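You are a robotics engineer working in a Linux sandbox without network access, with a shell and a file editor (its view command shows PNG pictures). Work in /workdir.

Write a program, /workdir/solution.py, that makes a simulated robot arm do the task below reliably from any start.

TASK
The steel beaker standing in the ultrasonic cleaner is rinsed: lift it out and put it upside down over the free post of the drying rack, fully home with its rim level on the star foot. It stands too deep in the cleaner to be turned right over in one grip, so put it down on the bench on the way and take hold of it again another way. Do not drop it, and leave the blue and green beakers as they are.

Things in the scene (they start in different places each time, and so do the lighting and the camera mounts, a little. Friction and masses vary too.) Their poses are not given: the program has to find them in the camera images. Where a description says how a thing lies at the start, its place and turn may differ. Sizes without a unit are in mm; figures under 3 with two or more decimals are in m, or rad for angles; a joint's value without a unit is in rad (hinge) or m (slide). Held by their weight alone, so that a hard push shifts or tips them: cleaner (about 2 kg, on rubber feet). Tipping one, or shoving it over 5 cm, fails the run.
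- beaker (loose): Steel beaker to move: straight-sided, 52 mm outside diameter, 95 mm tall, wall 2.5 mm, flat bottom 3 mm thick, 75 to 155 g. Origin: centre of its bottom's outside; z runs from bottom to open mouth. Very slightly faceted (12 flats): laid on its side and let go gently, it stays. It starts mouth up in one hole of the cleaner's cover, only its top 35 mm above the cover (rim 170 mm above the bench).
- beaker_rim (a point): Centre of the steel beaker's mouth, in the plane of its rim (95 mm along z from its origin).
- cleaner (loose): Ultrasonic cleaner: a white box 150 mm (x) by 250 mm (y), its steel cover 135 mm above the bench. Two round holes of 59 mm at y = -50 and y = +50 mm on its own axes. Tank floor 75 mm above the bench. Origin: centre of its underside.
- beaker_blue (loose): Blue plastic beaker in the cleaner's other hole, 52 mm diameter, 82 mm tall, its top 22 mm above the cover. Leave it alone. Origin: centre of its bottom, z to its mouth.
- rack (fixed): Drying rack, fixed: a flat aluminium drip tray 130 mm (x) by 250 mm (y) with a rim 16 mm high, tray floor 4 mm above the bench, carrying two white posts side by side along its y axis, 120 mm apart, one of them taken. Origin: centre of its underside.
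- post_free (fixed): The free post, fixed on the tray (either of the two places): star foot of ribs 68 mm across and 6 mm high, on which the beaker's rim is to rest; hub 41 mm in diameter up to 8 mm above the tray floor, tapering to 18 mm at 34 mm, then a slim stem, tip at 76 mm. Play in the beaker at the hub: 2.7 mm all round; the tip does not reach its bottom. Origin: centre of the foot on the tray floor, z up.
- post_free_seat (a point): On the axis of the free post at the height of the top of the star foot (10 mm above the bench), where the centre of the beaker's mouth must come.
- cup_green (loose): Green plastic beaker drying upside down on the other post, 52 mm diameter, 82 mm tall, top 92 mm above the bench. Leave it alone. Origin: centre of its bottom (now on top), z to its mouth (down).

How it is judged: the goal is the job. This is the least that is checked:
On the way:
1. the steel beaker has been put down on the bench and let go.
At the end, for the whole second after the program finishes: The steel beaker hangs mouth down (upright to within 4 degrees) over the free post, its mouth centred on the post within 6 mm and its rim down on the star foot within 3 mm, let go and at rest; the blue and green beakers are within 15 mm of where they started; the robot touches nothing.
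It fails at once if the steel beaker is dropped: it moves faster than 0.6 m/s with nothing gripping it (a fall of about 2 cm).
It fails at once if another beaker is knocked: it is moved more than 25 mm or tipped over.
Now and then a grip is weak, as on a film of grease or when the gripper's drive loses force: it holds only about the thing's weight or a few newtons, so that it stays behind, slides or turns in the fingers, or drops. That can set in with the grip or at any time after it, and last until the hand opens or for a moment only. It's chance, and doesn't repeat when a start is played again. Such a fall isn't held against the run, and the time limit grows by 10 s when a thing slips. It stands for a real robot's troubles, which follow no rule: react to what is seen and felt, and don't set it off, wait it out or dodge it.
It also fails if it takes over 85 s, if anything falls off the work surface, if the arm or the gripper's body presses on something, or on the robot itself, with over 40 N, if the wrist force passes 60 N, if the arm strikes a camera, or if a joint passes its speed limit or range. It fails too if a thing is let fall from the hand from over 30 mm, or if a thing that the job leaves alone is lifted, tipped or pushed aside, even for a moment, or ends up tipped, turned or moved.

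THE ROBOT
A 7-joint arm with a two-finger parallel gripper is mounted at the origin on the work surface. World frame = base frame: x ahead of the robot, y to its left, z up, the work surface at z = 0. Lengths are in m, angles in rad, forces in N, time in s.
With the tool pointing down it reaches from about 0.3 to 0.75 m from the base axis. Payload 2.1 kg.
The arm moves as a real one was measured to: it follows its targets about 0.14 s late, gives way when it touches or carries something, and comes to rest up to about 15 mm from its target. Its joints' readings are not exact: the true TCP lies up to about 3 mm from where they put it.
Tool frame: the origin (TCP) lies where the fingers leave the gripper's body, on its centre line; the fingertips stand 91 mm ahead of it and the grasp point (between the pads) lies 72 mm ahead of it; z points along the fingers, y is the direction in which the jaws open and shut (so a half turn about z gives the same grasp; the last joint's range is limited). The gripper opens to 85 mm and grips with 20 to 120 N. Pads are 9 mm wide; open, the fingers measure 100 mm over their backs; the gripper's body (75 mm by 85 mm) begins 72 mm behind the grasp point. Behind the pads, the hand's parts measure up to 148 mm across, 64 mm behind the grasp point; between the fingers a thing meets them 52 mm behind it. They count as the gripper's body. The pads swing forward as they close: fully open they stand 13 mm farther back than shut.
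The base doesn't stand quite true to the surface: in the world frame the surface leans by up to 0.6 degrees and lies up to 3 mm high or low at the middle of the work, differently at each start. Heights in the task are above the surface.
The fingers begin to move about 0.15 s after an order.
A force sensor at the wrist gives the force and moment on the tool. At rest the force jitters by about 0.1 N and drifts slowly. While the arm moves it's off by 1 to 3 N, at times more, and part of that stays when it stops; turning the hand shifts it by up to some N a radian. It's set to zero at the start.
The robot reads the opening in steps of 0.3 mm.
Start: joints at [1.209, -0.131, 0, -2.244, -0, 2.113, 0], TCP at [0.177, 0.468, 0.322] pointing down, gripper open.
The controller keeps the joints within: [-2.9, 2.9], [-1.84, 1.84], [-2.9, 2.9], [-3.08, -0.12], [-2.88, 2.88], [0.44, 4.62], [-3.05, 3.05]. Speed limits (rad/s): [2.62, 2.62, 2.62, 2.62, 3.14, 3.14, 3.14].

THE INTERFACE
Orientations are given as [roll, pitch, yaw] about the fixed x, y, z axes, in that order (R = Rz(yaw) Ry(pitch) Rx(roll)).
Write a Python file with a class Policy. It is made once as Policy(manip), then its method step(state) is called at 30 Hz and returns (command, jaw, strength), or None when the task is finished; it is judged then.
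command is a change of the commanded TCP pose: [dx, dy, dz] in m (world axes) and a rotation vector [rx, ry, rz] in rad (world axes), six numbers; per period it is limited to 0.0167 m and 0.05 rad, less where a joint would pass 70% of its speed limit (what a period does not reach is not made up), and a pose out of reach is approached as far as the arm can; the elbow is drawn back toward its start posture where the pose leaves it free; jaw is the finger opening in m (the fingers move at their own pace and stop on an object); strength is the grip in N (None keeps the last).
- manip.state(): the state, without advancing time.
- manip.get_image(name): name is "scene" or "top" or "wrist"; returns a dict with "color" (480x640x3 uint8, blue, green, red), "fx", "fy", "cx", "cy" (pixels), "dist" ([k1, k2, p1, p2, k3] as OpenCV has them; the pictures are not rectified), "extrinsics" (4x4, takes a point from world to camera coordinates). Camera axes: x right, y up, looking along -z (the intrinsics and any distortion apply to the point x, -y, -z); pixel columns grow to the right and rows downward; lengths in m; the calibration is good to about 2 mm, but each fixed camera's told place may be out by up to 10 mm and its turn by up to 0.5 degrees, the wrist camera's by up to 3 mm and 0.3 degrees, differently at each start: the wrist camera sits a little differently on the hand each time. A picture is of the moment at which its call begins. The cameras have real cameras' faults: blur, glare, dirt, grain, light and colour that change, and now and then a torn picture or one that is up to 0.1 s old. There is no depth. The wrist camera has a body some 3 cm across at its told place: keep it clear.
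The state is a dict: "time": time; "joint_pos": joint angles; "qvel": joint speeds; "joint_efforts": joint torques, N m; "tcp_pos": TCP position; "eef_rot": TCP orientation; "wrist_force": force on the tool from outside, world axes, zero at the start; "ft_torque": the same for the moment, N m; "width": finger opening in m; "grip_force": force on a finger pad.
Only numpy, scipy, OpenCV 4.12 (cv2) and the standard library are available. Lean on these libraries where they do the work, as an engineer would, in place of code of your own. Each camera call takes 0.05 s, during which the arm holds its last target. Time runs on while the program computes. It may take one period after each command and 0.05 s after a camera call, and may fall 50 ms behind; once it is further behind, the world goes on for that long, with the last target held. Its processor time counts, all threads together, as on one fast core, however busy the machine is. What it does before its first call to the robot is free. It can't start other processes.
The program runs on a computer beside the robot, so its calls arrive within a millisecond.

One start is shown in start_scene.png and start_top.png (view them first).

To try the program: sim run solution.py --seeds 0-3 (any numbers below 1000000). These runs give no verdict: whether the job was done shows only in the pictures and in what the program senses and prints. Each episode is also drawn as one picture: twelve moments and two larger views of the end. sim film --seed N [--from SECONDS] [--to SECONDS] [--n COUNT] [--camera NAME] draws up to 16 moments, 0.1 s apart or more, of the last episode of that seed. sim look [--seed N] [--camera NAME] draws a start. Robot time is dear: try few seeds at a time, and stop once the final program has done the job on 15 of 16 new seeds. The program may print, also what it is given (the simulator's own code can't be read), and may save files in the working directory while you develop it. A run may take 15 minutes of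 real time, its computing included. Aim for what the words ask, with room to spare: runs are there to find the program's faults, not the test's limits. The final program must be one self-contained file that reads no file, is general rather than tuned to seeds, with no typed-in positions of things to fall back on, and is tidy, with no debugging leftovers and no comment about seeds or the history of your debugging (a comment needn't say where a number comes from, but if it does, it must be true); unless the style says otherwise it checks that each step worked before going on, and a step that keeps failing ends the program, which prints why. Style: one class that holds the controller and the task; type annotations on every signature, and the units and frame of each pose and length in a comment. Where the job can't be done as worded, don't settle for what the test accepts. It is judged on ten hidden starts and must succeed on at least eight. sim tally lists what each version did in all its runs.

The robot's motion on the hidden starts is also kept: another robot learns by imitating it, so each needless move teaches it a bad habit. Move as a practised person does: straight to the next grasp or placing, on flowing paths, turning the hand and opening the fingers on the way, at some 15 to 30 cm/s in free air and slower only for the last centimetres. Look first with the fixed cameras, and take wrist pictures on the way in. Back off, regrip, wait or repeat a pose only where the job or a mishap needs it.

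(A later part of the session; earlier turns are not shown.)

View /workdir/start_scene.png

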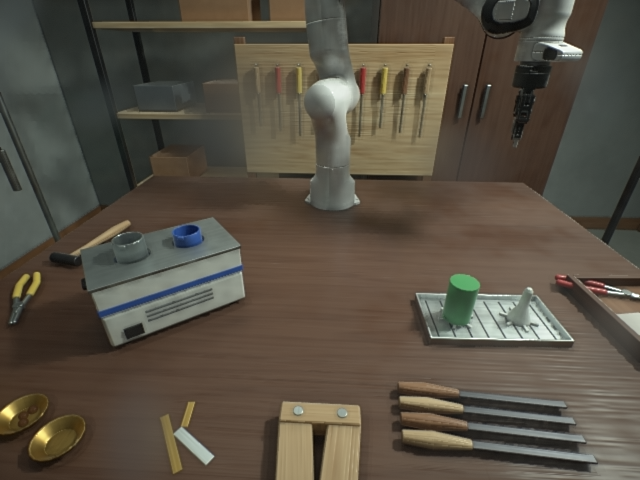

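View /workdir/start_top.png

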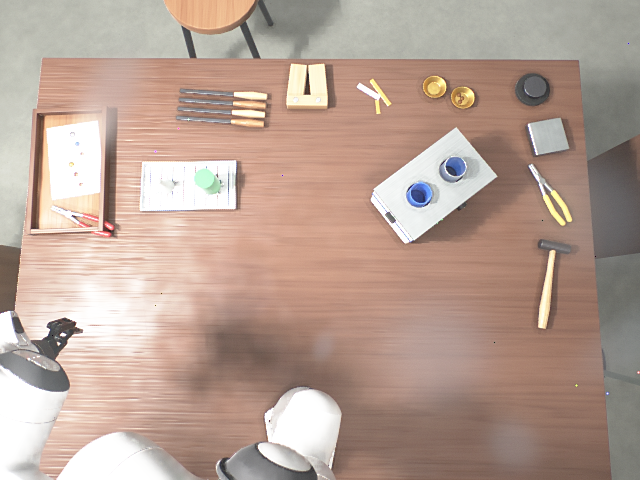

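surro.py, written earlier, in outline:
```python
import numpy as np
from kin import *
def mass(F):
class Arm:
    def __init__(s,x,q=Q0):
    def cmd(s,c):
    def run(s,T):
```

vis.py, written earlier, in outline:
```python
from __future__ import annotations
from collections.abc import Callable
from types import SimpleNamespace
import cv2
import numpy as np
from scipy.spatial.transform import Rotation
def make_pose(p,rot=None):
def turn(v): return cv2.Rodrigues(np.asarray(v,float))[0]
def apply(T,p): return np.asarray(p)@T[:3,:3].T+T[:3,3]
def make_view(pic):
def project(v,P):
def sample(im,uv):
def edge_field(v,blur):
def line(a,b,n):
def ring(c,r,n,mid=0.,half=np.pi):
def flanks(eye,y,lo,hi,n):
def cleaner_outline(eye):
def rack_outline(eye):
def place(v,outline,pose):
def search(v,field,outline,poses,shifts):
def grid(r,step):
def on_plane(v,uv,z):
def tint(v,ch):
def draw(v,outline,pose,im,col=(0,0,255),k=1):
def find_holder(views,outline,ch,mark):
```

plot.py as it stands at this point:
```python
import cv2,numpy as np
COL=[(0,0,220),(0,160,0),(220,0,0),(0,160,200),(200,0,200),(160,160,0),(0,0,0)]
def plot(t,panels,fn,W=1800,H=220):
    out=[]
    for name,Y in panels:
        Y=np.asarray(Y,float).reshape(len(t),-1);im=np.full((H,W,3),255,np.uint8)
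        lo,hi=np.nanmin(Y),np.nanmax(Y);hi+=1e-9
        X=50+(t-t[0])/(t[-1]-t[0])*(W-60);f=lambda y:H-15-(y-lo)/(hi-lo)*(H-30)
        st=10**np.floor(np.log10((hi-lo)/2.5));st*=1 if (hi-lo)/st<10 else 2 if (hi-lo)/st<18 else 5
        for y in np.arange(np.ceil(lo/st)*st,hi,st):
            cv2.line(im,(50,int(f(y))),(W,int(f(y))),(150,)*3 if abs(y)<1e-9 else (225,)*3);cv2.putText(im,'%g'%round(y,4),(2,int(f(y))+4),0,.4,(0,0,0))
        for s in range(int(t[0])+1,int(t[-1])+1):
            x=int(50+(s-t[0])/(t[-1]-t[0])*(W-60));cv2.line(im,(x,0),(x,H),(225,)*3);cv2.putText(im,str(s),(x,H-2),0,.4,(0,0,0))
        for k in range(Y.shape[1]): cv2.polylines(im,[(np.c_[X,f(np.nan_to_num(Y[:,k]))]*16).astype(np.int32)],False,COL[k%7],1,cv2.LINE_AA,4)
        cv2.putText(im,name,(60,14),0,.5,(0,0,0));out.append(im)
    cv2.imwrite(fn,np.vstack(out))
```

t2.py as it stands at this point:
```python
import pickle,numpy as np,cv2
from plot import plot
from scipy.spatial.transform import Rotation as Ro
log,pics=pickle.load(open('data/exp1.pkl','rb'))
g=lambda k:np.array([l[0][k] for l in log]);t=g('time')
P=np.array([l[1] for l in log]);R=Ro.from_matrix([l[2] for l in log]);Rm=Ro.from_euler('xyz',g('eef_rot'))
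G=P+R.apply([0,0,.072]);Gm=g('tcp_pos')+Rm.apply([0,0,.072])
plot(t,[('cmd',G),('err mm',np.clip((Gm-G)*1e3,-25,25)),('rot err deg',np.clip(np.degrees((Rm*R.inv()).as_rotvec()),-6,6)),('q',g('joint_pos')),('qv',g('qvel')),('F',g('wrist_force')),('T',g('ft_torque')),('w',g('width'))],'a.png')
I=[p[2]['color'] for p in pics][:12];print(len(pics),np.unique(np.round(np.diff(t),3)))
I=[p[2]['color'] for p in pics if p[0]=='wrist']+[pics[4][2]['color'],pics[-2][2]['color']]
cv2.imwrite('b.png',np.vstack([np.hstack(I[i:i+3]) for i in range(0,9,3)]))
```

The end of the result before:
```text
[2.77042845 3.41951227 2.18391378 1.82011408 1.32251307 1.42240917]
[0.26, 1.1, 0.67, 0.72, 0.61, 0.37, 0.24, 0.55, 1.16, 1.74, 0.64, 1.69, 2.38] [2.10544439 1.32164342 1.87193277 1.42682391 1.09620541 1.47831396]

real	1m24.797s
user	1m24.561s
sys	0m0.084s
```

```bash
cd /workdir; cat > t4.py <<'E'
from surro import *
import sys
from multiprocessing import Pool
np.set_printoptions(precision=1,suppress=True,linewidth=170)
XS=[np.array([1.5,1.2,1,1.3,.8,.35,.4,1,1,1,1,1,1.]),np.array([.8,1.1,.67,.72,.61,.37,.24,.55,1.16,1.74,.64,1.69,2.38])]
FR=np.array([1.2,1.3,1,1.3,.75,.37,.38])
W=[([.55,-.24,.22,1.57,.785],3,0,0),([.55,-.3,.152,1.57,.785],1.2,.7,1),([.55,-.3,.23,1.57,.785],1.2,0,1),([.45,0,.08,1.2,-.785],2.8,0,0),([.45,0,.026,1.2,-.785],1,.5,1),([.46,.05,.026,1.2,.785],3,.5,1),([.55,.25,.17,1.3,-.785],3,.3,0),([.55,.25,.08,1.3,-.785],1.6,.5,1)]
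def run(a):
    x,kp,ki,ff=a;arm=Arm(XS[x]);T=frames(Q0)[-1];w=np.r_[T[:3,3]+.072*T[:3,2],1.209,0]
    pm,Rm=w[:3].copy(),Rot.from_matrix(T[:3,:3]);cp,cR=T[:3,3],Rm;I=np.zeros(6);out=[];pp,pR=pm,Rm;s=np.zeros(7);jerk=[]
    for w2,D,H,rec in W:
        E=[]
        for u in np.minimum(np.arange(1,(D+H)*30+1)/(D*30),1):
            c=w+(w2-w)*u*u*(3-2*u);R=Rot.from_matrix(hand(*c[3:]));J,T=jac(arm.q)
            e=np.r_[pm-T[:3,3]-.072*T[:3,2],(Rm*Rot.from_matrix(T[:3,:3]).inv()).as_rotvec()];E.append(e)
            K=np.diag([40,30,50,25,35,25,10.])+J.T@np.diag([400]*3+[15]*3)@J
            J[:3]+=np.cross(J[3:].T,.072*T[:3,2]).T
            v=np.r_[c[:3]-pp,(R*pR.inv()).as_rotvec()]*30;pp,pR=c[:3],R
            Ji=np.linalg.pinv(J);qd=Ji@v+.3*(np.eye(7)-Ji@J)@(QN-arm.q)
            s=np.clip(s+np.clip(qd/30/.002,-.4,.4),-1,1)
            I+=ki*e/30;b=I+kp*e+ff*J@np.linalg.solve(K,FR*s)
            nR=Rot.from_rotvec(b[3:])*R;n=c[:3]+b[:3]-nR.apply([0,0,.072])
            arm.cmd(np.r_[n-cp,(nR*cR.inv()).as_rotvec()]);cp,cR=n,nR;arm.run(1/30)
            pm=pm+.22*(c[:3]-pm);Rm=Rot.from_rotvec(.22*(R*Rm.inv()).as_rotvec())*Rm
        w=np.array(w2);E=np.array(E)
        if rec:out.append([np.linalg.norm(E[:,:2],axis=1).max()*1e3,np.linalg.norm(E[-1,:3])*1e3,np.degrees(np.linalg.norm(E[-1,3:]))])
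    return a,np.array(out).T.ravel()
with Pool(4) as p:
    for a,o in p.map(run,[(x,kp,ki,ff) for kp,ki in((0,0),(0,3),(.7,5),(1.5,8),(2.5,12)) for ff in(0,.8) for x in(0,1)]):print(a,o)
E
OMP_NUM_THREADS=1 python3 t4.py
```

```bash
cd /workdir; cat > t5.py <<'E'
from vis import *
import pickle
log,pics=pickle.load(open('data/exp1.pkl','rb'))
W=[p for p in pics if p[0]=='wrist']
v=make_view(W[-1][2]);f=edge_field(v,2)
def tray(eye): return rack_outline(eye)
best=search(v,f,tray,[make_pose([.52,.273,0],turn(UP*np.radians(a))) for a in np.arange(10,17,.5)],grid((.016,.016,.008),.001)[:32000]);print(best)
im=cv2.resize(v.raw,None,fx=2,fy=2);draw(v,tray,best[1],im,k=2)
xs,ys=np.arange(-.075,.075,.00025),np.arange(-.135,.135,.00025)
o=[]
for z in(.004,.010):
    G=np.stack(np.meshgrid(xs,ys,[z],indexing='ij'),-1)[:,:,0];r=sample(v.raw,project(v,apply(best[1],G)));o.append(r)
    if z==.004:
        from scipy.signal import find_peaks
        for row in(110,480):
            p=r[row-10:row+10].mean((0,2));k,pr=find_peaks(-p,prominence=40,width=1);print(ys[k].round(4),pr['widths'].round(1)/4)
v2=make_view(W[1][2]);c=cv2.resize(v2.raw[200:340,270:410],(600,600),interpolation=cv2.INTER_CUBIC)
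cv2.imwrite('a.png',np.hstack([np.vstack(o),np.vstack([im[:600,350:950],c])]))
E
python3 t5.py
```

View /workdir/a.png

```text
(0, 0, 0, 0) [10.7  9.   8.  12.1  9.6  9.1  6.3  6.4  5.3  7.4  1.   1.1  1.2  0.9  1.1]
(1, 0, 0, 0) [ 9.5  7.3  6.9 11.2  8.2  7.4  9.1  5.2  6.1  6.3  0.8  0.5  1.2  0.8  1.1]
(0, 0, 0, 0.8) [5.8 5.2 3.2 8.2 3.6 3.8 4.9 3.  3.1 3.2 0.4 0.7 0.9 0.3 0.8]
(1, 0, 0, 0.8) [5.3 4.9 4.4 8.1 2.6 2.9 5.3 2.6 5.1 3.8 0.3 0.4 1.  0.2 1. ]
(0, 0, 3, 0) [ 6.1  7.3  5.8 12.2  2.   1.3  4.6  2.8  2.9  1.5  0.1  0.5  0.4  0.7  0.1]
(1, 0, 3, 0) [4.2 6.4 2.4 9.9 1.5 1.2 5.7 5.8 2.3 1.8 0.2 0.3 0.5 0.3 0.1]
(0, 0, 3, 0.8) [5.7 5.4 3.3 6.2 4.5 1.9 3.2 2.3 2.  1.2 0.5 0.7 0.4 0.2 0.3]
(1, 0, 3, 0.8) [4.1 4.3 2.8 5.2 4.1 3.3 5.1 3.7 1.5 1.5 0.7 1.  0.4 0.1 0.3]
(0, 0.7, 5, 0) [4.  5.4 5.2 8.8 2.2 0.8 2.  1.  3.5 1.1 0.  0.2 0.1 0.4 0. ]
(1, 0.7, 5, 0) [3.  4.4 3.5 7.7 2.4 0.5 1.2 2.4 3.2 0.6 0.2 0.3 0.2 0.3 0.1]
(0, 0.7, 5, 0.8) [4.2 3.4 2.  4.5 3.2 1.6 0.4 0.7 1.3 1.5 0.2 0.1 0.3 0.1 0.2]
(1, 0.7, 5, 0.8) [2.9 2.2 1.4 3.3 2.6 1.2 1.3 1.2 1.2 0.6 0.4 0.2 0.2 0.1 0.2]
(0, 1.5, 8, 0) [3.4 2.6 3.4 7.6 1.3 1.2 1.6 0.5 2.3 0.4 0.1 0.1 0.1 0.3 0. ]
(1, 1.5, 8, 0) [2.1 3.6 2.3 6.4 1.6 0.8 1.3 0.6 1.1 0.7 0.1 0.2 0.1 0.1 0. ]
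(0, 1.5, 8, 0.8) [3.6 2.  1.5 4.1 1.5 2.2 1.7 2.1 1.3 1.3 0.1 0.1 0.1 0.2 0.1]
(1, 1.5, 8, 0.8) [2.5 1.9 0.9 3.3 1.7 0.7 1.  1.1 0.5 0.7 0.2 0.2 0.1 0.  0.1]
(0, 2.5, 12, 0) [5.7 2.  3.4 6.2 0.9 1.1 1.2 0.5 1.3 0.3 0.2 0.1 0.  0.3 0. ]
(1, 2.5, 12, 0) [1.4 2.5 1.5 3.5 0.5 0.4 0.8 0.5 0.9 0.2 0.1 0.2 0.1 0.2 0. ]
(0, 2.5, 12, 0.8) [6.3 2.9 2.9 7.4 2.  1.3 1.6 1.4 0.8 1.4 0.1 0.2 0.  0.1 0. ]
(1, 2.5, 12, 0.8) [2.  2.5 1.5 3.  1.2 0.1 1.  0.6 0.8 0.9 0.  0.1 0.2 0.1 0.1]
```

```text
(0.4021569788455963, array([[ 0.97437006, -0.22495105,  0.        ,  0.514     ],
       [ 0.22495105,  0.97437006,  0.        ,  0.27      ],
       [ 0.        ,  0.        ,  1.        ,  0.001     ],
       [ 0.        ,  0.        ,  0.        ,  1.        ]]))
[-0.0755 -0.045  -0.014   0.0165  0.0473  0.0783  0.1093] [3.425 3.775 4.1   3.8   4.    3.975 4.45 ]
[-0.1057 -0.0757 -0.0452 -0.0147  0.0158  0.0493  0.077   0.108 ] [ 3.425  3.6    3.675  2.775  1.775 41.825  3.15   3.4  ]
```

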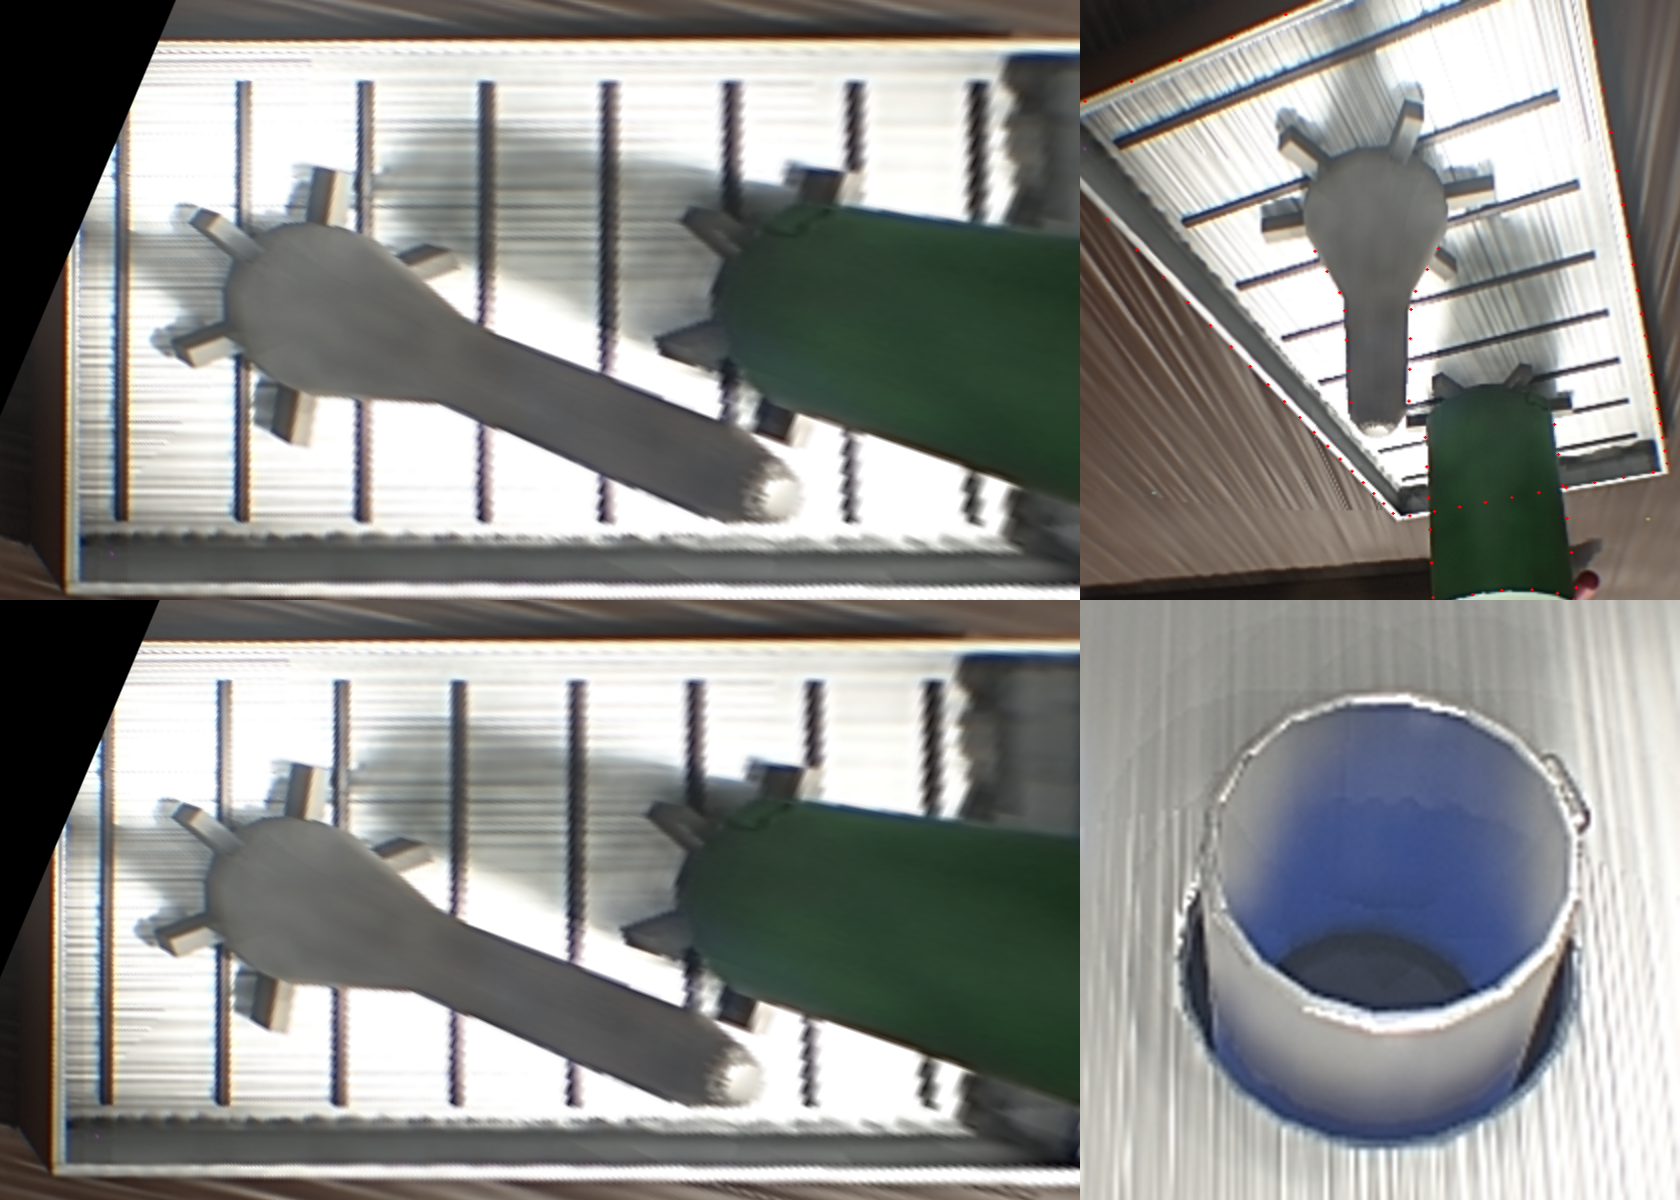

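```bash
cd /workdir; cat > p1.py <<'E'
"""Move the steel beaker from the ultrasonic cleaner to the drying rack, upside down.

The hand swings like a pendulum about its jaw axis. Slanted one way it takes the
beaker by the rim, swings a quarter turn and lays it on the bench. It swings back,
takes the closed end, and a second quarter turn brings the mouth down over the post.

Units: m, rad, N, s; picture coordinates in pixels. Frames: "world" is the robot's
base frame and "tool" the TCP frame; the beaker, cleaner and rack frames are those of
the task, with the blue or green beaker on the +y side.
A *pose* is a 4x4 matrix from a thing's own frame to the frame named.
A *stance* is a hand pose with a level jaw axis, [x, y, z, yaw, tilt]: the pinch point
(m, world), the heading of the tool's x axis and the turn about the jaw axis (rad).
Tilt 0 points straight down; with a positive tilt the wrist camera is uppermost.
"""

from collections.abc import Callable, Generator, Iterator, Sequence
from types import SimpleNamespace
from typing import Any

import cv2
import numpy as np
from numpy.typing import ArrayLike
from scipy.interpolate import BPoly, PchipInterpolator
from scipy.optimize import minimize
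from scipy.spatial.transform import Rotation

Array = np.ndarray
View = SimpleNamespace  # a rectified picture with its camera, see make_view
# Camera position -> visible edges as rows of [point (m), direction], all in a thing's frame.
Outline = Callable[[Array], Array]
Steps = Generator[None, None, Any]  # an action: yields once per control period

UP = np.array([0.0, 0.0, 1.0])

# The things (m, each in its own frame).
RADIUS, BORE, LENGTH = 0.026, 0.0235, 0.095  # steel beaker: outer and inner radius, height
CLEANER_SIZE = (0.075, 0.125, 0.135)  # half x, half y, height
TRAY_SIZE = (0.065, 0.125, 0.016)
HOLE_RADIUS, TRAY_FLOOR = 0.0295, 0.004
STEEL_BASE = np.array([0.0, -0.05, 0.075])  # cleaner frame
BLUE_TOP = np.array([0.0, 0.05, 0.157])  # cleaner frame
SEAT = np.array([0.0, -0.06, 0.010])  # rack frame
GREEN_TOP = np.array([0.0, 0.06, 0.092])  # rack frame
POST_PROFILE = ((0.0205, 0.012), (0.009, 0.038), (0.007, 0.074))  # radius, z in the rack frame
POST_TIP = 0.080  # z in the rack frame
SUNK = CLEANER_SIZE[2] - STEEL_BASE[2]  # length of beaker below the cover

# The arm: modified DH rows (a in m, d in m, alpha in rad), the last one ending at the TCP.
LINKS = ((0, 0.333, 0), (0, 0, -np.pi / 2), (0, 0.316, np.pi / 2), (0.0825, 0, np.pi / 2),
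         (-0.0825, 0.384, -np.pi / 2), (0, 0, np.pi / 2), (0.088, 0.2078, np.pi / 2))
JOINT_SPEED = 0.55 * np.array([2.62] * 4 + [3.14] * 3)  # rad/s allowed along a path
PERIOD, LAG = 1 / 30, 0.135  # s
GAIN_P, GAIN_I = 1.3, 7.0  # on the pose error; 1 and 1/s
PINCH = 0.075  # m along tool z: where the beaker's axis passes between the pads
OPEN, GRIP = 0.085, 70.0  # jaw opening in m, grip in N

# The motion.
SLANT = np.pi / 4  # rad: usual tilt of the hand
CRUISE, ACCELERATION = 0.28, 0.6  # m/s, m/s^2
TURN_ARM = 0.28  # m of path that one rad of turning counts as


# ---------------------------------------------------------------- geometry

def make_pose(position: ArrayLike, rotation: Array | None = None) -> Array:
    """Pose from a position (m) and a rotation matrix given in the same frame."""
    pose = np.eye(4)
    pose[:3, 3] = position
    if rotation is not None:
        pose[:3, :3] = rotation
    return pose


def turn(vector: ArrayLike) -> Array:
    """Rotation matrix of a rotation vector (rad)."""
    return cv2.Rodrigues(np.asarray(vector, float))[0]


def swing(yaw: float, lean: float) -> Array:
    """Rotation that leans the z axis by `lean` toward the heading `yaw` (rad)."""
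    return turn([0, 0, yaw]) @ turn([0, lean, 0])


def wrap(angle: float) -> float:
    """The same angle (rad) within -pi..pi."""
    return (angle + np.pi) % (2 * np.pi) - np.pi


def apply(pose: Array, points: ArrayLike) -> Array:
    """Points (m) taken from a pose's own frame to its parent frame."""
    return np.asarray(points) @ pose[:3, :3].T + pose[:3, 3]


def lattice(xs: ArrayLike, ys: ArrayLike, zs: ArrayLike) -> Array:
    """All combinations of three lists of coordinates, as rows."""
    return np.stack(np.meshgrid(xs, ys, zs, indexing="ij"), -1).reshape(-1, 3).astype(float)


def spread(reach: float, step: float) -> Array:
    """Values from -reach to reach, `step` apart."""
    return step * np.arange(-round(reach / step), round(reach / step) + 1)


def tool_pose(stance: Array) -> Array:
    """World pose of the tool at a stance."""
    rotation = swing(stance[3], stance[4]) * [1, -1, -1]
    return make_pose(stance[:3] - PINCH * rotation[:, 2], rotation)


def link_poses(joints: Array) -> Array:
    """World poses of the seven links at the joint angles (rad); the last is the tool's."""
    poses = [np.eye(4)]
    for (a, d, alpha), angle in zip(LINKS, joints):
        poses.append(poses[-1] @ make_pose([a, 0, 0], turn([alpha, 0, 0]))
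                     @ make_pose([0, 0, d], turn([0, 0, angle])))
    return np.array(poses[1:])


def jacobian(joints: Array) -> Array:
    """Joint speeds (rad/s) -> TCP velocity (m/s) and spin (rad/s), world axes."""
    links = link_poses(joints)
    axes, origins = links[:, :3, 2], links[:, :3, 3]
    return np.hstack([np.cross(axes, origins[-1] - origins), axes]).T


def difference(goal: Array, start: Array) -> Array:
    """Shift (m) and rotation vector (rad) from one pose to another, in their parent frame."""
    spin = Rotation.from_matrix(goal[:3, :3] @ start[:3, :3].T).as_rotvec()
    return np.r_[goal[:3, 3] - start[:3, 3], spin]


# ---------------------------------------------------------------- outlines
# All lengths in m, in the frame of the thing drawn; `eye` is the camera's position there.

def line(start: ArrayLike, end: ArrayLike, count: int) -> Array:
    """Edge samples along a straight line."""
    run = np.subtract(end, start)
    points = start + (np.arange(count)[:, None] + 0.5) / count * run
    return np.hstack([points, np.tile(run / np.linalg.norm(run), (count, 1))])


def ring(y: float, z: float, radius: float, count: int, eye: Array | None = None) -> Array:
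    """Edge samples on a level circle about (0, y, z); given an eye, only the side facing it."""
    angles = np.linspace(0, 2 * np.pi, count, endpoint=False)
    outward = np.column_stack([np.cos(angles), np.sin(angles), np.zeros(count)])
    edges = np.hstack([[0, y, z] + radius * outward, outward[:, [1, 0, 2]] * [-1, 1, 0]])
    return edges if eye is None else edges[outward @ (eye - [0, y, z]) > radius]


def flanks(eye: Array, y: float, low: Sequence[float], high: Sequence[float], count: int) -> Array:
    """Silhouette of an upright cone about (0, y) between two (radius, z) sections."""
    slope = (high[0] - low[0]) / (high[1] - low[1])
    cosine = (low[0] + slope * (eye[2] - low[1])) / np.hypot(eye[0], eye[1] - y)
    if abs(cosine) >= 1:
        return np.zeros((0, 6))
    angles = np.arctan2(eye[1] - y, eye[0]) + np.arccos(cosine) * np.array([-1, 1])
    return np.vstack([line(*([r * np.cos(a), y + r * np.sin(a), z] for r, z in (low, high)), count)
                      for a in angles])


def box_edges(size: Sequence[float], eye: Array | None = None) -> Array:
    """Top edges of a box; given an eye, also the walls that it sees fairly square on."""
    corners = np.array([[1, 1], [-1, 1], [-1, -1], [1, -1]]) * size[:2]
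    top, edges = size[2], []
    for a, b in zip(corners, np.roll(corners, -1, axis=0)):
        count = int(np.linalg.norm(a - b) / 0.012)
        edges.append(line([*a, top], [*b, top], count))
        if eye is not None and (eye[:2] - a) @ (a + b) > 0 and eye[2] < 1.5 * np.hypot(*eye[:2]):
            edges += [line([*a, 0.006], [*b, 0.006], count),
                      line([*a, 0.01], [*a, top], 5), line([*b, 0.01], [*b, top], 5)]
    return np.vstack(edges)


def beaker_outline(eye: Array) -> Array:
    """The whole steel beaker."""
    edges = [flanks(eye, 0, (RADIUS, 0), (RADIUS, LENGTH), 20),
             ring(0, 0, RADIUS, 40, None if eye[2] < 0 else eye),
             ring(0, LENGTH, RADIUS, 40, None if eye[2] > LENGTH else eye)]
    if eye[2] > LENGTH:
        edges.append(ring(0, LENGTH, BORE, 40))
    return np.vstack(edges)


def sunk_outline(eye: Array) -> Array:
    """The part of the steel beaker that stands above the cleaner's cover."""
    return np.vstack([flanks(eye, 0, (RADIUS, SUNK), (RADIUS, LENGTH), 8),
                      ring(0, LENGTH, RADIUS, 40), ring(0, LENGTH, BORE, 40)])


def cleaner_outline(eye: Array) -> Array:
    """The cleaner with both beakers in it."""
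    cover, edges = CLEANER_SIZE[2], [box_edges(CLEANER_SIZE, eye)]
    for _, y, z in (BLUE_TOP, STEEL_BASE + LENGTH * UP):
        edges += [ring(y, z, RADIUS, 16), ring(y, cover, HOLE_RADIUS, 24, eye),
                  flanks(eye, y, (RADIUS, cover), (RADIUS, z), 2)]
    return np.vstack(edges)


def rack_outline(eye: Array) -> Array:
    """The tray, the green beaker and the free post."""
    hub, neck, tip = POST_PROFILE
    return np.vstack([box_edges(TRAY_SIZE), ring(*GREEN_TOP[1:], RADIUS, 16),
                      flanks(eye, GREEN_TOP[1], (RADIUS, SEAT[2]), (RADIUS, GREEN_TOP[2]), 6),
                      flanks(eye, SEAT[1], hub, neck, 3), flanks(eye, SEAT[1], neck, tip, 4)])


def post_outline(eye: Array) -> Array:
    """The rack from close by, origin at the seat: the post, the tray's rim and its grooves."""
    eye = eye + SEAT
    hub, neck, tip = POST_PROFILE
    edges = [box_edges(TRAY_SIZE), ring(SEAT[1], TRAY_FLOOR, hub[0], 32, eye),
             flanks(eye, SEAT[1], hub, neck, 12), flanks(eye, SEAT[1], neck, tip, 16)]
    edges += [line([-0.054, y + side, TRAY_FLOOR], [0.054, y + side, TRAY_FLOOR], 10)
              for y in np.arange(-0.105, 0.02, 0.03) for side in (-0.0015, 0.0015)]
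    return np.vstack(edges) - np.r_[SEAT, 0, 0, 0]


# ---------------------------------------------------------------- vision

def make_view(picture: dict[str, Any]) -> View:
    """Rectify a picture and extract its edges.

    `matrix` projects world points (m) to pixels and `eye` is the camera's position
    (m, world). `edges` holds each pixel's edge normal as a doubled angle's cosine and
    sine, scaled to 0..1 by how far the edge stands out from its surroundings, so that
    neither exposure nor the sense of the contrast matters. `clear` is 0 where hidden.
    """
    lens = np.array([[picture["fx"], 0, picture["cx"]], [0, picture["fy"], picture["cy"]], [0, 0, 1]])
    color = picture["color"]
    if np.any(picture["dist"]):
        color = cv2.undistort(color, lens, np.asarray(picture["dist"]))
    color = cv2.GaussianBlur(color.astype(np.float32), (0, 0), 1.0)
    gx, gy = cv2.Sobel(color, -1, 1, 0, scale=1 / 8), cv2.Sobel(color, -1, 0, 1, scale=1 / 8)
    xx, yy, xy = (cv2.transform(product, np.ones((1, 3))) for product in (gx * gx, gy * gy, gx * gy))
    scale = xx + yy + (1.5 * cv2.blur(np.sqrt(xx + yy), (41, 41))) ** 2 + 4
    extrinsics = np.asarray(picture["extrinsics"], float)
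    return View(color=color, edges=cv2.merge([(xx - yy) / scale, 2 * xy / scale]),
                clear=np.ones(scale.shape, np.uint8), eye=np.linalg.inv(extrinsics)[:3, 3],
                matrix=lens @ np.diag([1.0, -1, -1]) @ extrinsics[:3])


def project(view: View, points: Array) -> Array:
    """Pixels of points (m, world)."""
    pixels = cv2.perspectiveTransform(points.reshape(-1, 1, 3), view.matrix)
    return pixels.reshape(*points.shape[:-1], 2)


def sample(image: Array, pixels: Array) -> Array:
    """An image's values at a 2-D array of pixels; zero outside it."""
    return cv2.remap(image, pixels.astype(np.float32), None, cv2.INTER_LINEAR)


def hide(view: View, corners: Array) -> None:
    """Blank out what lies behind the convex body with these corners (m, world)."""
    hull = cv2.convexHull(np.clip(project(view, corners), -5000, 5000).astype(np.int32))
    cv2.fillConvexPoly(view.edges, hull, (0, 0))
    cv2.fillConvexPoly(view.clear, hull, 0)


def trace(view: View, outline: Outline, pose: Array) -> tuple[Array, Array]:
    """An outline at a world pose: its points (m, world) and the `edges` values they should have."""
    edges = outline((view.eye - pose[:3, 3]) @ pose[:3, :3])
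    points = apply(pose, edges[:, :3])
    along = project(view, points + 1e-4 * edges[:, 3:] @ pose[:3, :3].T) - project(view, points)
    doubled = 2 * np.arctan2(along[:, 1], along[:, 0])
    return points, -np.column_stack([np.cos(doubled), np.sin(doubled)]).astype(np.float32)


def search(view: View, outline: Outline, poses: Sequence[Array], shifts: Array,
           blur: float) -> list[tuple[float, Array]]:
    """For each world pose, the best score and pose over the shifts (m, world); blur in pixels."""
    field = cv2.GaussianBlur(view.edges, (0, 0), blur)
    found = []
    for pose in poses:
        points, wanted = trace(view, outline, pose)
        seen = sample(field, project(view, points + shifts[:, None]))
        scores = seen.reshape(len(shifts), -1) @ wanted.ravel() / len(points)
        found.append((float(scores.max()), make_pose(shifts[scores.argmax()]) @ pose))
    return found


def best(found: Sequence[tuple[float, Array]]) -> tuple[float, Array]:
    """The (score, pose) pair with the highest score."""
    return found[int(np.argmax([score for score, _ in found]))]


def refine(view: View, outline: Outline, pose: Array, freedom: Array) -> tuple[float, Array]:
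    """Fit a world pose to the nearest edges; return the score of its visible part, and the pose.

    Each row of `freedom` is a way the thing may move, at its likely size: a shift (m)
    and a rotation vector (rad) about the thing's origin, both in world axes.
    """
    def cost(amounts: Array) -> tuple[float, Array]:
        probes = amounts + nudges
        seen = sample(field, pixels + np.tensordot(probes, flow, 1))
        costs = 0.006 * np.sum(probes ** 2, axis=1) - np.mean(np.sum(seen * wanted, axis=2), axis=1)
        ahead, behind = costs[1:].reshape(2, -1)
        return costs[0], (ahead - behind) / (2 * sizes)

    for blur in (2.0, 0.8):
        field = cv2.GaussianBlur(view.edges, (0, 0), blur)
        points, wanted = trace(view, outline, pose)
        pixels = project(view, points)
        motion = freedom[:, None, :3] + np.cross(freedom[:, None, 3:], points - pose[:3, 3])
        flow = (project(view, points + 0.01 * motion) - pixels) / 0.01
        sizes = 0.5 / (np.abs(flow).max(axis=(1, 2)) + 0.1)
        nudges = np.vstack([np.zeros(len(sizes)), np.diag(sizes), -np.diag(sizes)])
        move = minimize(cost, np.zeros(len(sizes)), jac=True, method="SLSQP",
                        options={"maxiter": 15, "ftol": 1e-4}).x @ freedom
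        pose = make_pose(pose[:3, 3] + move[:3], turn(move[3:]) @ pose[:3, :3])
    points, wanted = trace(view, outline, pose)
    pixels = project(view, points[None])
    visible = max(int(sample(view.clear, pixels).sum()), 0.4 * len(points))
    return float(np.sum(sample(field, pixels) * wanted) / visible), pose


def find_holder(views: Sequence[View], outline: Outline, channel: int,
                mark: Array) -> list[tuple[float, Array]]:
    """Score and world pose of the cleaner or the rack in each fixed view.

    The plastic beaker on it, of colour `channel` and at `mark` (m, holder frame), gives
    the place roughly; the outline is then turned about that place until it fits.
    """
    xs, ys = np.arange(0.2, 0.85, 0.005), spread(0.7, 0.005)  # m, world: all the arm can reach
    places = lattice(xs, ys, [mark[2]])
    evidence = np.ones((len(xs), len(ys)), np.float32)
    for view in views:
        others = list(cv2.split(cv2.GaussianBlur(view.color, (0, 0), 3)))
        own = others.pop(channel)
        tint = np.maximum(own - np.maximum(*others), 0) / (own + 20)
        tint = sample(tint, project(view, places).reshape(len(xs), len(ys), 2))
        evidence *= cv2.dilate(cv2.GaussianBlur(tint, (0, 0), 2), np.ones((5, 5))) + 0.03
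    spot = places[cv2.GaussianBlur(evidence, (0, 0), 2).argmax()]

    def turned(centre: Array, angles: Array) -> list[Array]:
        return [make_pose(centre, turn(angle * UP)) @ make_pose(-mark) for angle in angles]

    yaws = np.radians(np.arange(0, 360, 4))
    wide = lattice(spread(0.03, 0.005), spread(0.025, 0.005), [0])
    rough = [search(view, outline, turned(spot, yaws), wide, 1.7) for view in views]
    index = np.sum([[score for score, _ in found] for found in rough], axis=0).argmax()
    near_yaws = yaws[index] + np.radians(spread(4, 1))
    near = lattice(spread(0.006, 0.0015), spread(0.006, 0.0015), [0])
    return [best(search(view, outline, turned(apply(found[index][1], mark), near_yaws), near, 0.7))
            for view, found in zip(views, rough)]


def hand_parts(width: float) -> list[Array]:
    """Corners (m, tool frame) of convex bodies that enclose the gripper at an opening (m)."""
    half, back = width / 2, 0.013 * (width / OPEN) ** 2
    knuckle = lattice([-0.02, 0.02], [half - 0.001, half + 0.034], [0.051 - back])
    finger = [lattice([-0.008, 0.008], [half - 0.001, half + 0.011], [0.045, 0.094 - back]),
              np.vstack([knuckle, lattice([-0.01, 0.01], [half, half + 0.02], [0.074 - back])]),
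              np.vstack([knuckle, lattice([-0.021, 0.021], [0.004, 0.076], [0.004])])]
    body = lattice([-0.039, 0.039], [-0.044, 0.044], [-0.02, 0.002])
    return [body, *finger, *(part * [1, -1, 1] for part in finger)]


E
cat > p2.py <<'E'
# ---------------------------------------------------------------- paths

HAND_POINTS = np.vstack([
    lattice([-0.005, 0.005], [-0.05, -0.028, 0.028, 0.05], [0.06, 0.087]),
    lattice([-0.018, 0.018], spread(0.074, 0.037), [0.008]),
    lattice([-0.014, 0.014], [-0.07, -0.04, 0.04, 0.07], [0.035]),
    lattice(spread(0.0375, 0.0375), spread(0.0425, 0.02125), np.arange(-0.1, 0.001, 0.025)),
    lattice([-0.092, -0.06], [-0.015, 0.02], [-0.1, -0.065]),
    lattice(spread(0.07, 0.035), spread(0.07, 0.035), [-0.12, -0.18])])
BEAKER_POINTS = np.vstack([ring(0, z, RADIUS, 12)[:, :3] for z in np.linspace(0, LENGTH, 4)] + [[0, 0, 0], [0, 0, LENGTH]])


def time_path(path: Array, limits: Array) -> tuple[Array, Array]:
    steps = np.diff(path, axis=0) * [1, 1, 1, TURN_ARM, TURN_ARM]
    lengths = np.linalg.norm(steps, axis=1) + 1e-9
    bends = np.linalg.norm(np.diff(steps / lengths[:, None], axis=0), axis=1) / lengths[1:]
    squares = np.r_[0, np.minimum(limits[1:-1] ** 2, 1.5 * ACCELERATION / (bends + 1e-6) + 0.03 ** 2), 0]
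    along = np.r_[0, np.cumsum(lengths)]
    speeds = np.sqrt(np.min(squares + 2 * ACCELERATION * np.abs(along - along[:, None]), axis=1))
    return np.r_[0, np.cumsum(2 * lengths / (speeds[1:] + speeds[:-1]))], along[-1] - along


class Policy:
    def __init__(self, manip: Any) -> None:
        cv2.setNumThreads(1)
        self.manip = manip
        self._sense(manip.state())
        self.aim = np.r_[apply(self.tool, PINCH * UP), self.state["eef_rot"][2], 0.0]
        self.sent, self.expected = self.aim.copy(), self.aim.copy()
        self.commanded = self.tool.copy()
        self.trim = np.zeros(6)
        self.sent_at = self.shot_at = self.state["time"]
        self.jaw = OPEN
        self.held = None
        self.task = self._run()

    def step(self, state):
        self._sense(state)
        try:
            next(self.task)
        except StopIteration:
            return None
        return self._servo(), self.jaw, GRIP

    def _sense(self, state):
        self.state = state
        self.tool = make_pose(state["tcp_pos"], Rotation.from_euler("xyz", state["eef_rot"]).as_matrix())

    def _servo(self):
        now = self.state["time"]
        self.expected += (1 - np.exp((self.sent_at - now) / LAG)) * (self.sent - self.expected)
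        self.sent, self.sent_at = self.aim.copy(), now
        pinch = make_pose(PINCH * UP)
        self.error = difference(tool_pose(self.expected) @ pinch, self.tool @ pinch)
        self.trim += GAIN_I * PERIOD * np.clip(self.error, -np.repeat([.005, .02], 3), np.repeat([.005, .02], 3))
        push = self.trim + GAIN_P * self.error
        goal = make_pose(self.aim[:3] + push[:3], turn(push[3:]) @ tool_pose(self.aim)[:3, :3]) @ make_pose(-PINCH * UP)
        command = difference(goal, self.commanded)
        rates = np.linalg.pinv(jacobian(self.state["joint_pos"])) @ command / PERIOD
        command /= max(1, np.linalg.norm(command[:3]) / 0.0165, np.linalg.norm(command[3:]) / 0.049,
                       np.max(np.abs(rates) / (1.18 * JOINT_SPEED)))
        self.commanded = make_pose(self.commanded[:3, 3] + command[:3], turn(command[3:]) @ self.commanded[:3, :3])
        return command

    def _room(self, points):
        gaps = [points[..., 2]]
        for pose, size in ((self.cleaner, CLEANER_SIZE), (self.rack, TRAY_SIZE)):
            local = np.abs(apply(np.linalg.inv(pose), points)) - size
            gaps.append(np.linalg.norm(np.maximum(local, 0), axis=-1) + np.minimum(local.max(axis=-1), 0))
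        for top, radius in ((apply(self.cleaner, BLUE_TOP), RADIUS), (apply(self.rack, GREEN_TOP), RADIUS),
                            (apply(self.rack, [*SEAT[:2], POST_TIP]), 0.012)):
            out, above = np.linalg.norm((points - top)[..., :2], axis=-1) - radius, points[..., 2] - top[2]
            gaps.append(np.hypot(np.maximum(out, 0), np.maximum(above, 0)) + np.minimum(np.maximum(out, above), 0))
        return np.array(gaps)

    def _clearance(self, stances):
        body = HAND_POINTS if self.held is None else np.vstack([HAND_POINTS, apply(self.held, BEAKER_POINTS)])
        return self._room(np.array([apply(tool_pose(s), body) for s in stances])).min(axis=(0, 2))

    def _route(self, goal, leave, enter, leave_speed, enter_speed, creep=0.0):
        leave, enter = np.r_[leave, 0, 0], np.r_[enter, 0, 0]
        first, last = self.aim + leave, goal + enter
        out, back = (v / (np.linalg.norm(v) + 1e-9) for v in (leave, enter))
        base = np.clip(0.2 * np.linalg.norm((last - first)[:3]), 0.025, 0.1)
        options = []
        for a, b in ((0, 0), (.04, 0), (0, .04), (.04, .04), (.09, .04), (.04, .09), (.09, .09), (.15, .09), (.09, .15), (.15, .15), (.22, .22)):
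            curve = BPoly(np.array([first, first + (base + a) * out, last + (base + b) * back, last])[:, None], [0, 1])(np.linspace(0, 1, 61))
            gaps = self._clearance(curve[::3])
            need = np.minimum(0.022, np.minimum(*(gaps[k] - .002 + 0.25 * np.linalg.norm((curve[::3] - curve[k])[:, :3], axis=1) for k in (0, -1))))
            options.append((float(np.min(gaps - need)), curve))
            if options[-1][0] >= 0:
                break
        print('route', a, b, options[-1][0])
        path = np.vstack([np.linspace(self.aim, first, int(np.linalg.norm(leave) / 0.002), endpoint=False), best(options)[1],
                          np.linspace(goal, last, int(np.linalg.norm(enter) / 0.002), endpoint=False)[::-1]])
        gone, left = (np.linalg.norm((path - path[k]) * [1, 1, 1, TURN_ARM, TURN_ARM], axis=1) for k in (0, -1))
        limits = np.select([left < creep, left < np.linalg.norm(enter), gone < np.linalg.norm(leave)], [0.025, enter_speed, leave_speed], CRUISE)
        times, left = time_path(path, limits)
        return PchipInterpolator(times, np.column_stack([path, left]))

    def _follow(self, route):
        self.correction, shift, clock = np.zeros(5), np.zeros(5), 0.0
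        self._sense(self.manip.state())
        last = self.state["time"] - PERIOD
        while True:
            now = self.state["time"]
            ahead = min(clock + PERIOD, route.x[-1])
            rates = np.linalg.pinv(jacobian(self.state["joint_pos"])) @ difference(tool_pose(route(ahead)), tool_pose(route(clock))) / PERIOD
            clock = min(clock + min(now - last, 0.055) / max(1, np.max(np.abs(rates) / JOINT_SPEED)), route.x[-1])
            last = now
            limit = np.array([.002, .002, .002, .02, .02])
            shift += np.clip(0.25 * (self.correction - shift), -limit, limit)
            self.aim = route(clock)[:5] + shift
            left = route(clock)[5] + np.linalg.norm((self.correction - shift) * [1, 1, 1, .1, .1])
            yield left
            if left < 0.0005:
                return

    def _glance(self, interval=0.25):
        if self.state["time"] - self.shot_at < interval:
            return None
        self._sense(self.manip.state())
        view = make_view(self.manip.get_image("wrist"))
        view.tool = self.tool
        for part in hand_parts(self.state["width"]):
            hide(view, apply(self.tool, part))
        self._sense(self.manip.state())
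        self.shot_at = self.state["time"]
        return view

    def _survey(self):
        views = [make_view(self.manip.get_image(n)) for n in ("top", "scene")]
        out = []
        for outline, channel, mark in ((cleaner_outline, 0, BLUE_TOP - 0.007 * UP), (rack_outline, 1, GREEN_TOP - 0.03 * UP)):
            (_, a), (_, b) = find_holder(views, outline, channel, mark)
            d = difference(b, a) * [.35, .5, 0, 0, 0, .3]
            out.append(make_pose(a[:3, 3] + d[:3], turn(d[3:]) @ a[:3, :3]))
        self.cleaner, self.rack = out

    def _site(self):
        places = lattice(np.arange(0.32, 0.63, 0.02), spread(0.24, 0.02), [RADIUS])
        source, seat = apply(self.cleaner, STEEL_BASE), apply(self.rack, SEAT)
        reach = np.hypot(*places[:, :2].T)
        cost = (np.linalg.norm(places - source, axis=1) + np.linalg.norm(places - seat, axis=1)
                + 0.3 * np.linalg.norm(places - (source + seat) / 2, axis=1) + 1.5 * np.maximum(np.abs(reach - 0.52) - 0.07, 0))
        for place in places[np.argsort(cost)]:
            if self._room(place)[1:].min() < 0.07:
                continue
            yaw = np.arctan2(place[1], place[0]) + 1.25
            heading = np.array([np.cos(yaw), np.sin(yaw), 0])
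            points = np.vstack([apply(tool_pose(np.r_[place, yaw, -SLANT]), HAND_POINTS),
                                apply(tool_pose(np.r_[place + 0.055 * heading, yaw, SLANT]), HAND_POINTS),
                                apply(make_pose(place + 0.08 * heading, swing(yaw, -np.pi / 2)), BEAKER_POINTS)])
            if self._room(points)[1:].min() > 0.045:
                return np.r_[place, yaw]

    def _settle(self):
        for _ in range(20):
            if np.linalg.norm(apply(self.tool, PINCH * UP) - self.aim[:3]) < 0.003:
                return
            yield

    def _close(self):
        self.jaw = 0.0
        widths = []
        for _ in range(40):
            yield
            widths.append(self.state["width"])
            if len(widths) > 8 and widths[-1] < 0.07 and np.ptp(widths[-4:]) < 0.0005:
                break
        self.held = np.linalg.inv(self.tool) @ self.beaker
        print('closed', self.state['time'], widths[-1], self.state['grip_force'], self.held[:3, 3], self.held[:3, 2])

    def _open(self):
        self.jaw = OPEN
        self.beaker, self.held = self.tool @ self.held, None
        for _ in range(30):
            yield
            if self.state["width"] > 0.07:
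                break

    def _check_hold(self, view):
        x, y, z = view.tool[:3, :3].T
        o = np.zeros(3)
        pose = view.tool @ self.held
        arm = pose[:3, 3] - apply(view.tool, PINCH * UP)
        score, pose = refine(view, beaker_outline, pose, np.array([[*.003 * x, *o], [*.002 * y, *o], [*.003 * z, *o], [*np.cross(.04 * y, arm), *.04 * y]]))
        h = np.linalg.inv(view.tool) @ pose
        print('hold %.2f %.2f' % (self.state['time'], score), h[:3, 3] * 1e3, np.degrees(np.arctan2(h[0, 2], h[2, 2])))

    def _run(self):
        np.set_printoptions(precision=4, suppress=True)
        self._survey()
        site = self._site()
        base = apply(self.cleaner, STEEL_BASE)
        yaw = np.arctan2(base[1], base[0]) + 2.15
        self.beaker = make_pose(base, swing(yaw, 0))
        goal = np.r_[base + 0.08 * UP, yaw, SLANT]
        print(site, base)
        fixes = []
        for left in self._follow(self._route(goal, np.zeros(3), -0.05 * tool_pose(goal)[:3, 2], CRUISE, 0.08)):
            if 0.012 < left < 0.25 and (view := self._glance(0.16)):
                s0, c = best(search(view, cleaner_outline, [self.cleaner], lattice(spread(.024, .002), spread(.024, .002), [0]), 2.5))
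                s1, c = refine(view, cleaner_outline, c, np.diag([.004, .004, .004, 0, 0, .02])[[0, 1, 2, 5]])
                b = make_pose(apply(c, STEEL_BASE), self.beaker[:3, :3])
                s2, b2 = best(search(view, sunk_outline, [b], lattice(spread(.005, .001), spread(.005, .001), [0]), 1.))
                s3, b2 = refine(view, sunk_outline, b2, np.eye(6)[:3] * .002)
                print('sunk %.2f %.3f' % (self.state['time'], left), np.array([s0, s1, s2, s3]), b[:3, 3], b2[:3, 3])
                fixes.append(b2[:3, 3])
                self.beaker[:3, 3] = np.median(fixes[-3:], axis=0)
                self.correction[:3] = self.beaker[:3, 3] - base
            yield
        self.cleaner[:3, 3] += self.correction[:3]
        yield from self._settle()
        yield from self._close()
        goal = np.r_[site, -SLANT] - [0, 0, .008, 0, 0]
        forces = []
        for left in self._follow(self._route(goal, 0.068 * UP, 0.03 * UP, 0.12, 0.1, 0.018)):
            if left > 0.03 and (view := self._glance(0.35)):
                self._check_hold(view)
            if left > 0.015:
                forces.append(self.state["wrist_force"][2])
            elif self.state["wrist_force"][2] - np.median(forces[-10:]) > 3:
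                print('touch', left)
                self.aim[2] = apply(self.tool, PINCH * UP)[2]
                break
            yield
        yield from self._open()
        self.beaker = make_pose(self.beaker[:3, 3], swing(site[3], -np.pi / 2))
        self.beaker[2, 3] = self.aim[2]
        goal = np.r_[apply(self.beaker, 0.025 * UP), site[3], SLANT]
        fixes = []
        for left in self._follow(self._route(goal, 0.006 * UP, 0.01 * UP, 0.1, 0.08)):
            if left > 0.012 and (view := self._glance(0.25)):
                s0, b = best(search(view, beaker_outline, [self.beaker], lattice(spread(.014, .001), spread(.014, .001), [0]), 2.))
                s1, b = refine(view, beaker_outline, b, np.diag([.003, .003, .002, 0, 0, .04])[[0, 1, 2, 5]])
                fixes.append(np.r_[apply(b, .025 * UP) - goal[:3], difference(b, self.beaker)[5], 0])
                print('lying %.2f %.3f' % (self.state['time'], left), np.array([s0, s1]), fixes[-1])
                self.correction = np.median(fixes[-3:], axis=0)
            yield
        self.beaker = make_pose(goal[:3] + self.correction[:3], swing(goal[3] + self.correction[3], -np.pi / 2)) @ make_pose(-.025 * UP)
        yield from self._settle()
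        yield from self._close()
        seat = self.rack @ make_pose(SEAT)
        goal = np.r_[seat[:3, 3] + (0.07 - .006) * UP, np.arctan2(seat[1, 3], seat[0, 3]) + 0.8, -SLANT]
        goal[:2] += (seat[:3, 3] - apply(tool_pose(goal) @ self.held, LENGTH * UP))[:2]
        fixes, forces = [], []
        for left in self._follow(self._route(goal, 0.01 * UP, 0.09 * UP, 0.15, 0.09, 0.018)):
            if left > 0.03 and (view := self._glance(0.35 if left > .2 else .16)):
                self._check_hold(view)
                if left < .2:
                    hide(view, apply(view.tool @ self.held, BEAKER_POINTS * [1.1, 1.1, 1.02]))
                    s0, c = best(search(view, post_outline, [seat], lattice(spread(.02, .002), spread(.02, .002), [0]), 2.5))
                    s1, c = refine(view, post_outline, c, np.diag([.004, .004, .004, 0, 0, .02])[[0, 1, 2, 5]])
                    fixes.append(c[:3, 3] - seat[:3, 3])
                    print('   post %.2f %.3f' % (self.state['time'], left), np.array([s0, s1]), fixes[-1])
                    self.correction[:3] = np.median(fixes[-3:], axis=0)
            if left > 0.015:
                forces.append(self.state["wrist_force"][2])
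            if self.state["wrist_force"][2] - np.median(forces[-10:]) > (3 if left < .015 else 6) and left < .1:
                print('touch', left)
                self.aim[2] = apply(self.tool, PINCH * UP)[2]
                break
            yield
        yield from self._open()
        back = -self.tool[:3, 2]
        for left in self._follow(self._route(self.aim + np.r_[0.08 * back, 0, 0], np.zeros(3), np.zeros(3), .1, .1)):
            yield
        yield from self._settle()
        self._glance(0)
E
cat > devtail.py <<'E'


import pickle as _pk, zlib as _zl, traceback as _tb
_Base = Policy
class _M:
    def __init__(s, m): s.m = m; s.pics = []; s.p = None
    def state(s): return s.m.state()
    def get_image(s, n):
        st = s.m.state(); im = s.m.get_image(n)
        cp = lambda k: None if getattr(s.p, k, None) is None else np.array(getattr(s.p, k))
        s.pics.append((n, st, im, {k: cp(k) for k in ('held', 'beaker', 'cleaner', 'rack')})); return im
class Policy(_Base):
    def __init__(s, m):
        s._m = _M(m); s._m.p = s; s._log = []; super().__init__(s._m)
    def step(s, st):
        try: r = super().step(st)
        except Exception: print(_tb.format_exc()); r = None
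        if r is not None and 'INJECT' in globals(): r = INJECT(s, r)
        s._log.append((s.state, s.aim.copy(), s.expected.copy(), s.commanded.copy(), s.jaw))
        if not hasattr(s, '_f'):
            tag = '%08x' % _zl.crc32(np.array(s._m.pics[0][2]['extrinsics']).tobytes()); print('TAG', tag)
            s._f = open('/workdir/data/run_%s.pkl' % tag, 'wb')
        _pk.dump((s._log, s._m.pics), s._f); s._f.flush(); s._log = []; s._m.pics = []
        return r
E
cat > go.sh <<'E'
#!/bin/bash
cd /workdir; cat p1.py p2.py > solution.py; cat solution.py devtail.py $2 > dev.py
sim run dev.py --seeds $1 > o.txt; cat o.txt; cat o.txt >> all.txt
python3 - <<'P'
import re,os
for blk in re.split(r'(?m)^(?=seed \d+:)',open('o.txt').read()):
    m=re.match(r'seed (\d+):.*?TAG (\w+)',blk,re.S)
    if m: os.rename(f'data/run_{m[2]}.pkl',f'data/run_{m[1]}.pkl')
P
E
cat > rv.py <<'E'
import pickle,sys,numpy as np,cv2
from solution import *
from plot import plot
np.set_printoptions(precision=3,suppress=True,linewidth=170)
def load(s):
    L,P=[],[];f=open(f'data/run_{s}.pkl','rb')
    while 1:
        try:a,b=pickle.load(f)
        except Exception:return L,P
        L+=a;P+=b
def tool(st): return make_pose(st['tcp_pos'],Rotation.from_euler('xyz',st['eef_rot']).as_matrix())
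def wview(p):
    v=make_view(p[2]);v.tool=tool(p[1])
    for part in hand_parts(p[1]['width']):hide(v,apply(v.tool,part))
    return v
def draw(v,o,pose,im,col=(0,0,255)):
    for p in project(v,trace(v,o,pose)[0]): cv2.circle(im,tuple(np.clip(np.round(p*16),-1e6,1e6).astype(int)),16,col,-1,cv2.LINE_AA,4)
def sheet(I,fn,cols=4,sc=.75):
    I=[cv2.resize(i,None,fx=sc,fy=sc,interpolation=cv2.INTER_AREA) for i in I]
    while len(I)%cols:I.append(I[0]*0)
    cv2.imwrite(fn,np.vstack([np.hstack(I[i:i+cols]) for i in range(0,len(I),cols)]))
if __name__=='__main__':
    L,P=load(sys.argv[1]);g=lambda k:np.array([l[0][k] for l in L]);t=g('time')
    G=np.array([apply(tool(l[0]),PINCH*UP) for l in L]);E=np.array([difference(tool(l[0])@make_pose(PINCH*UP),tool_pose(l[2])@make_pose(PINCH*UP)) for l in L])
    V=np.array([jacobian(l[0]['joint_pos'])@l[0]['qvel'] for l in L])
    plot(t,[('pinch',G),('err mm',E[:,:3]*1e3),('rot',np.degrees(E[:,3:])),('speed',np.c_[np.linalg.norm(V[:,:3],axis=1),.28*np.linalg.norm(V[:,3:],axis=1)]),('q',g('joint_pos')),('F',g('wrist_force')),('w,grip',np.c_[g('width')*1e3,g('grip_force')])],'a.png',H=190)
    a,b,k=(float(sys.argv[2]),float(sys.argv[3]),int(sys.argv[4])) if len(sys.argv)>2 else (0,99,2)
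    I=[]
    for p in [p for p in P if p[0]=='wrist' and a<=p[1]['time']<=b][::k]:
        v=wview(p);im=v.color.astype(np.uint8);cv2.drawContours(im,cv2.findContours(1-v.clear,cv2.RETR_LIST,1)[0],-1,(0,255,0))
        B=p[3]['beaker'] if p[3]['held'] is None else v.tool@p[3]['held']
        if B is not None:draw(v,beaker_outline,B,im)
        cv2.putText(im,'%.2f'%p[1]['time'],(5,25),0,.9,(0,255,255),2);I.append(im)
    sheet(I[:20],'b.png')
E
chmod +x go.sh; ./go.sh 2; python3 rv.py 2
```

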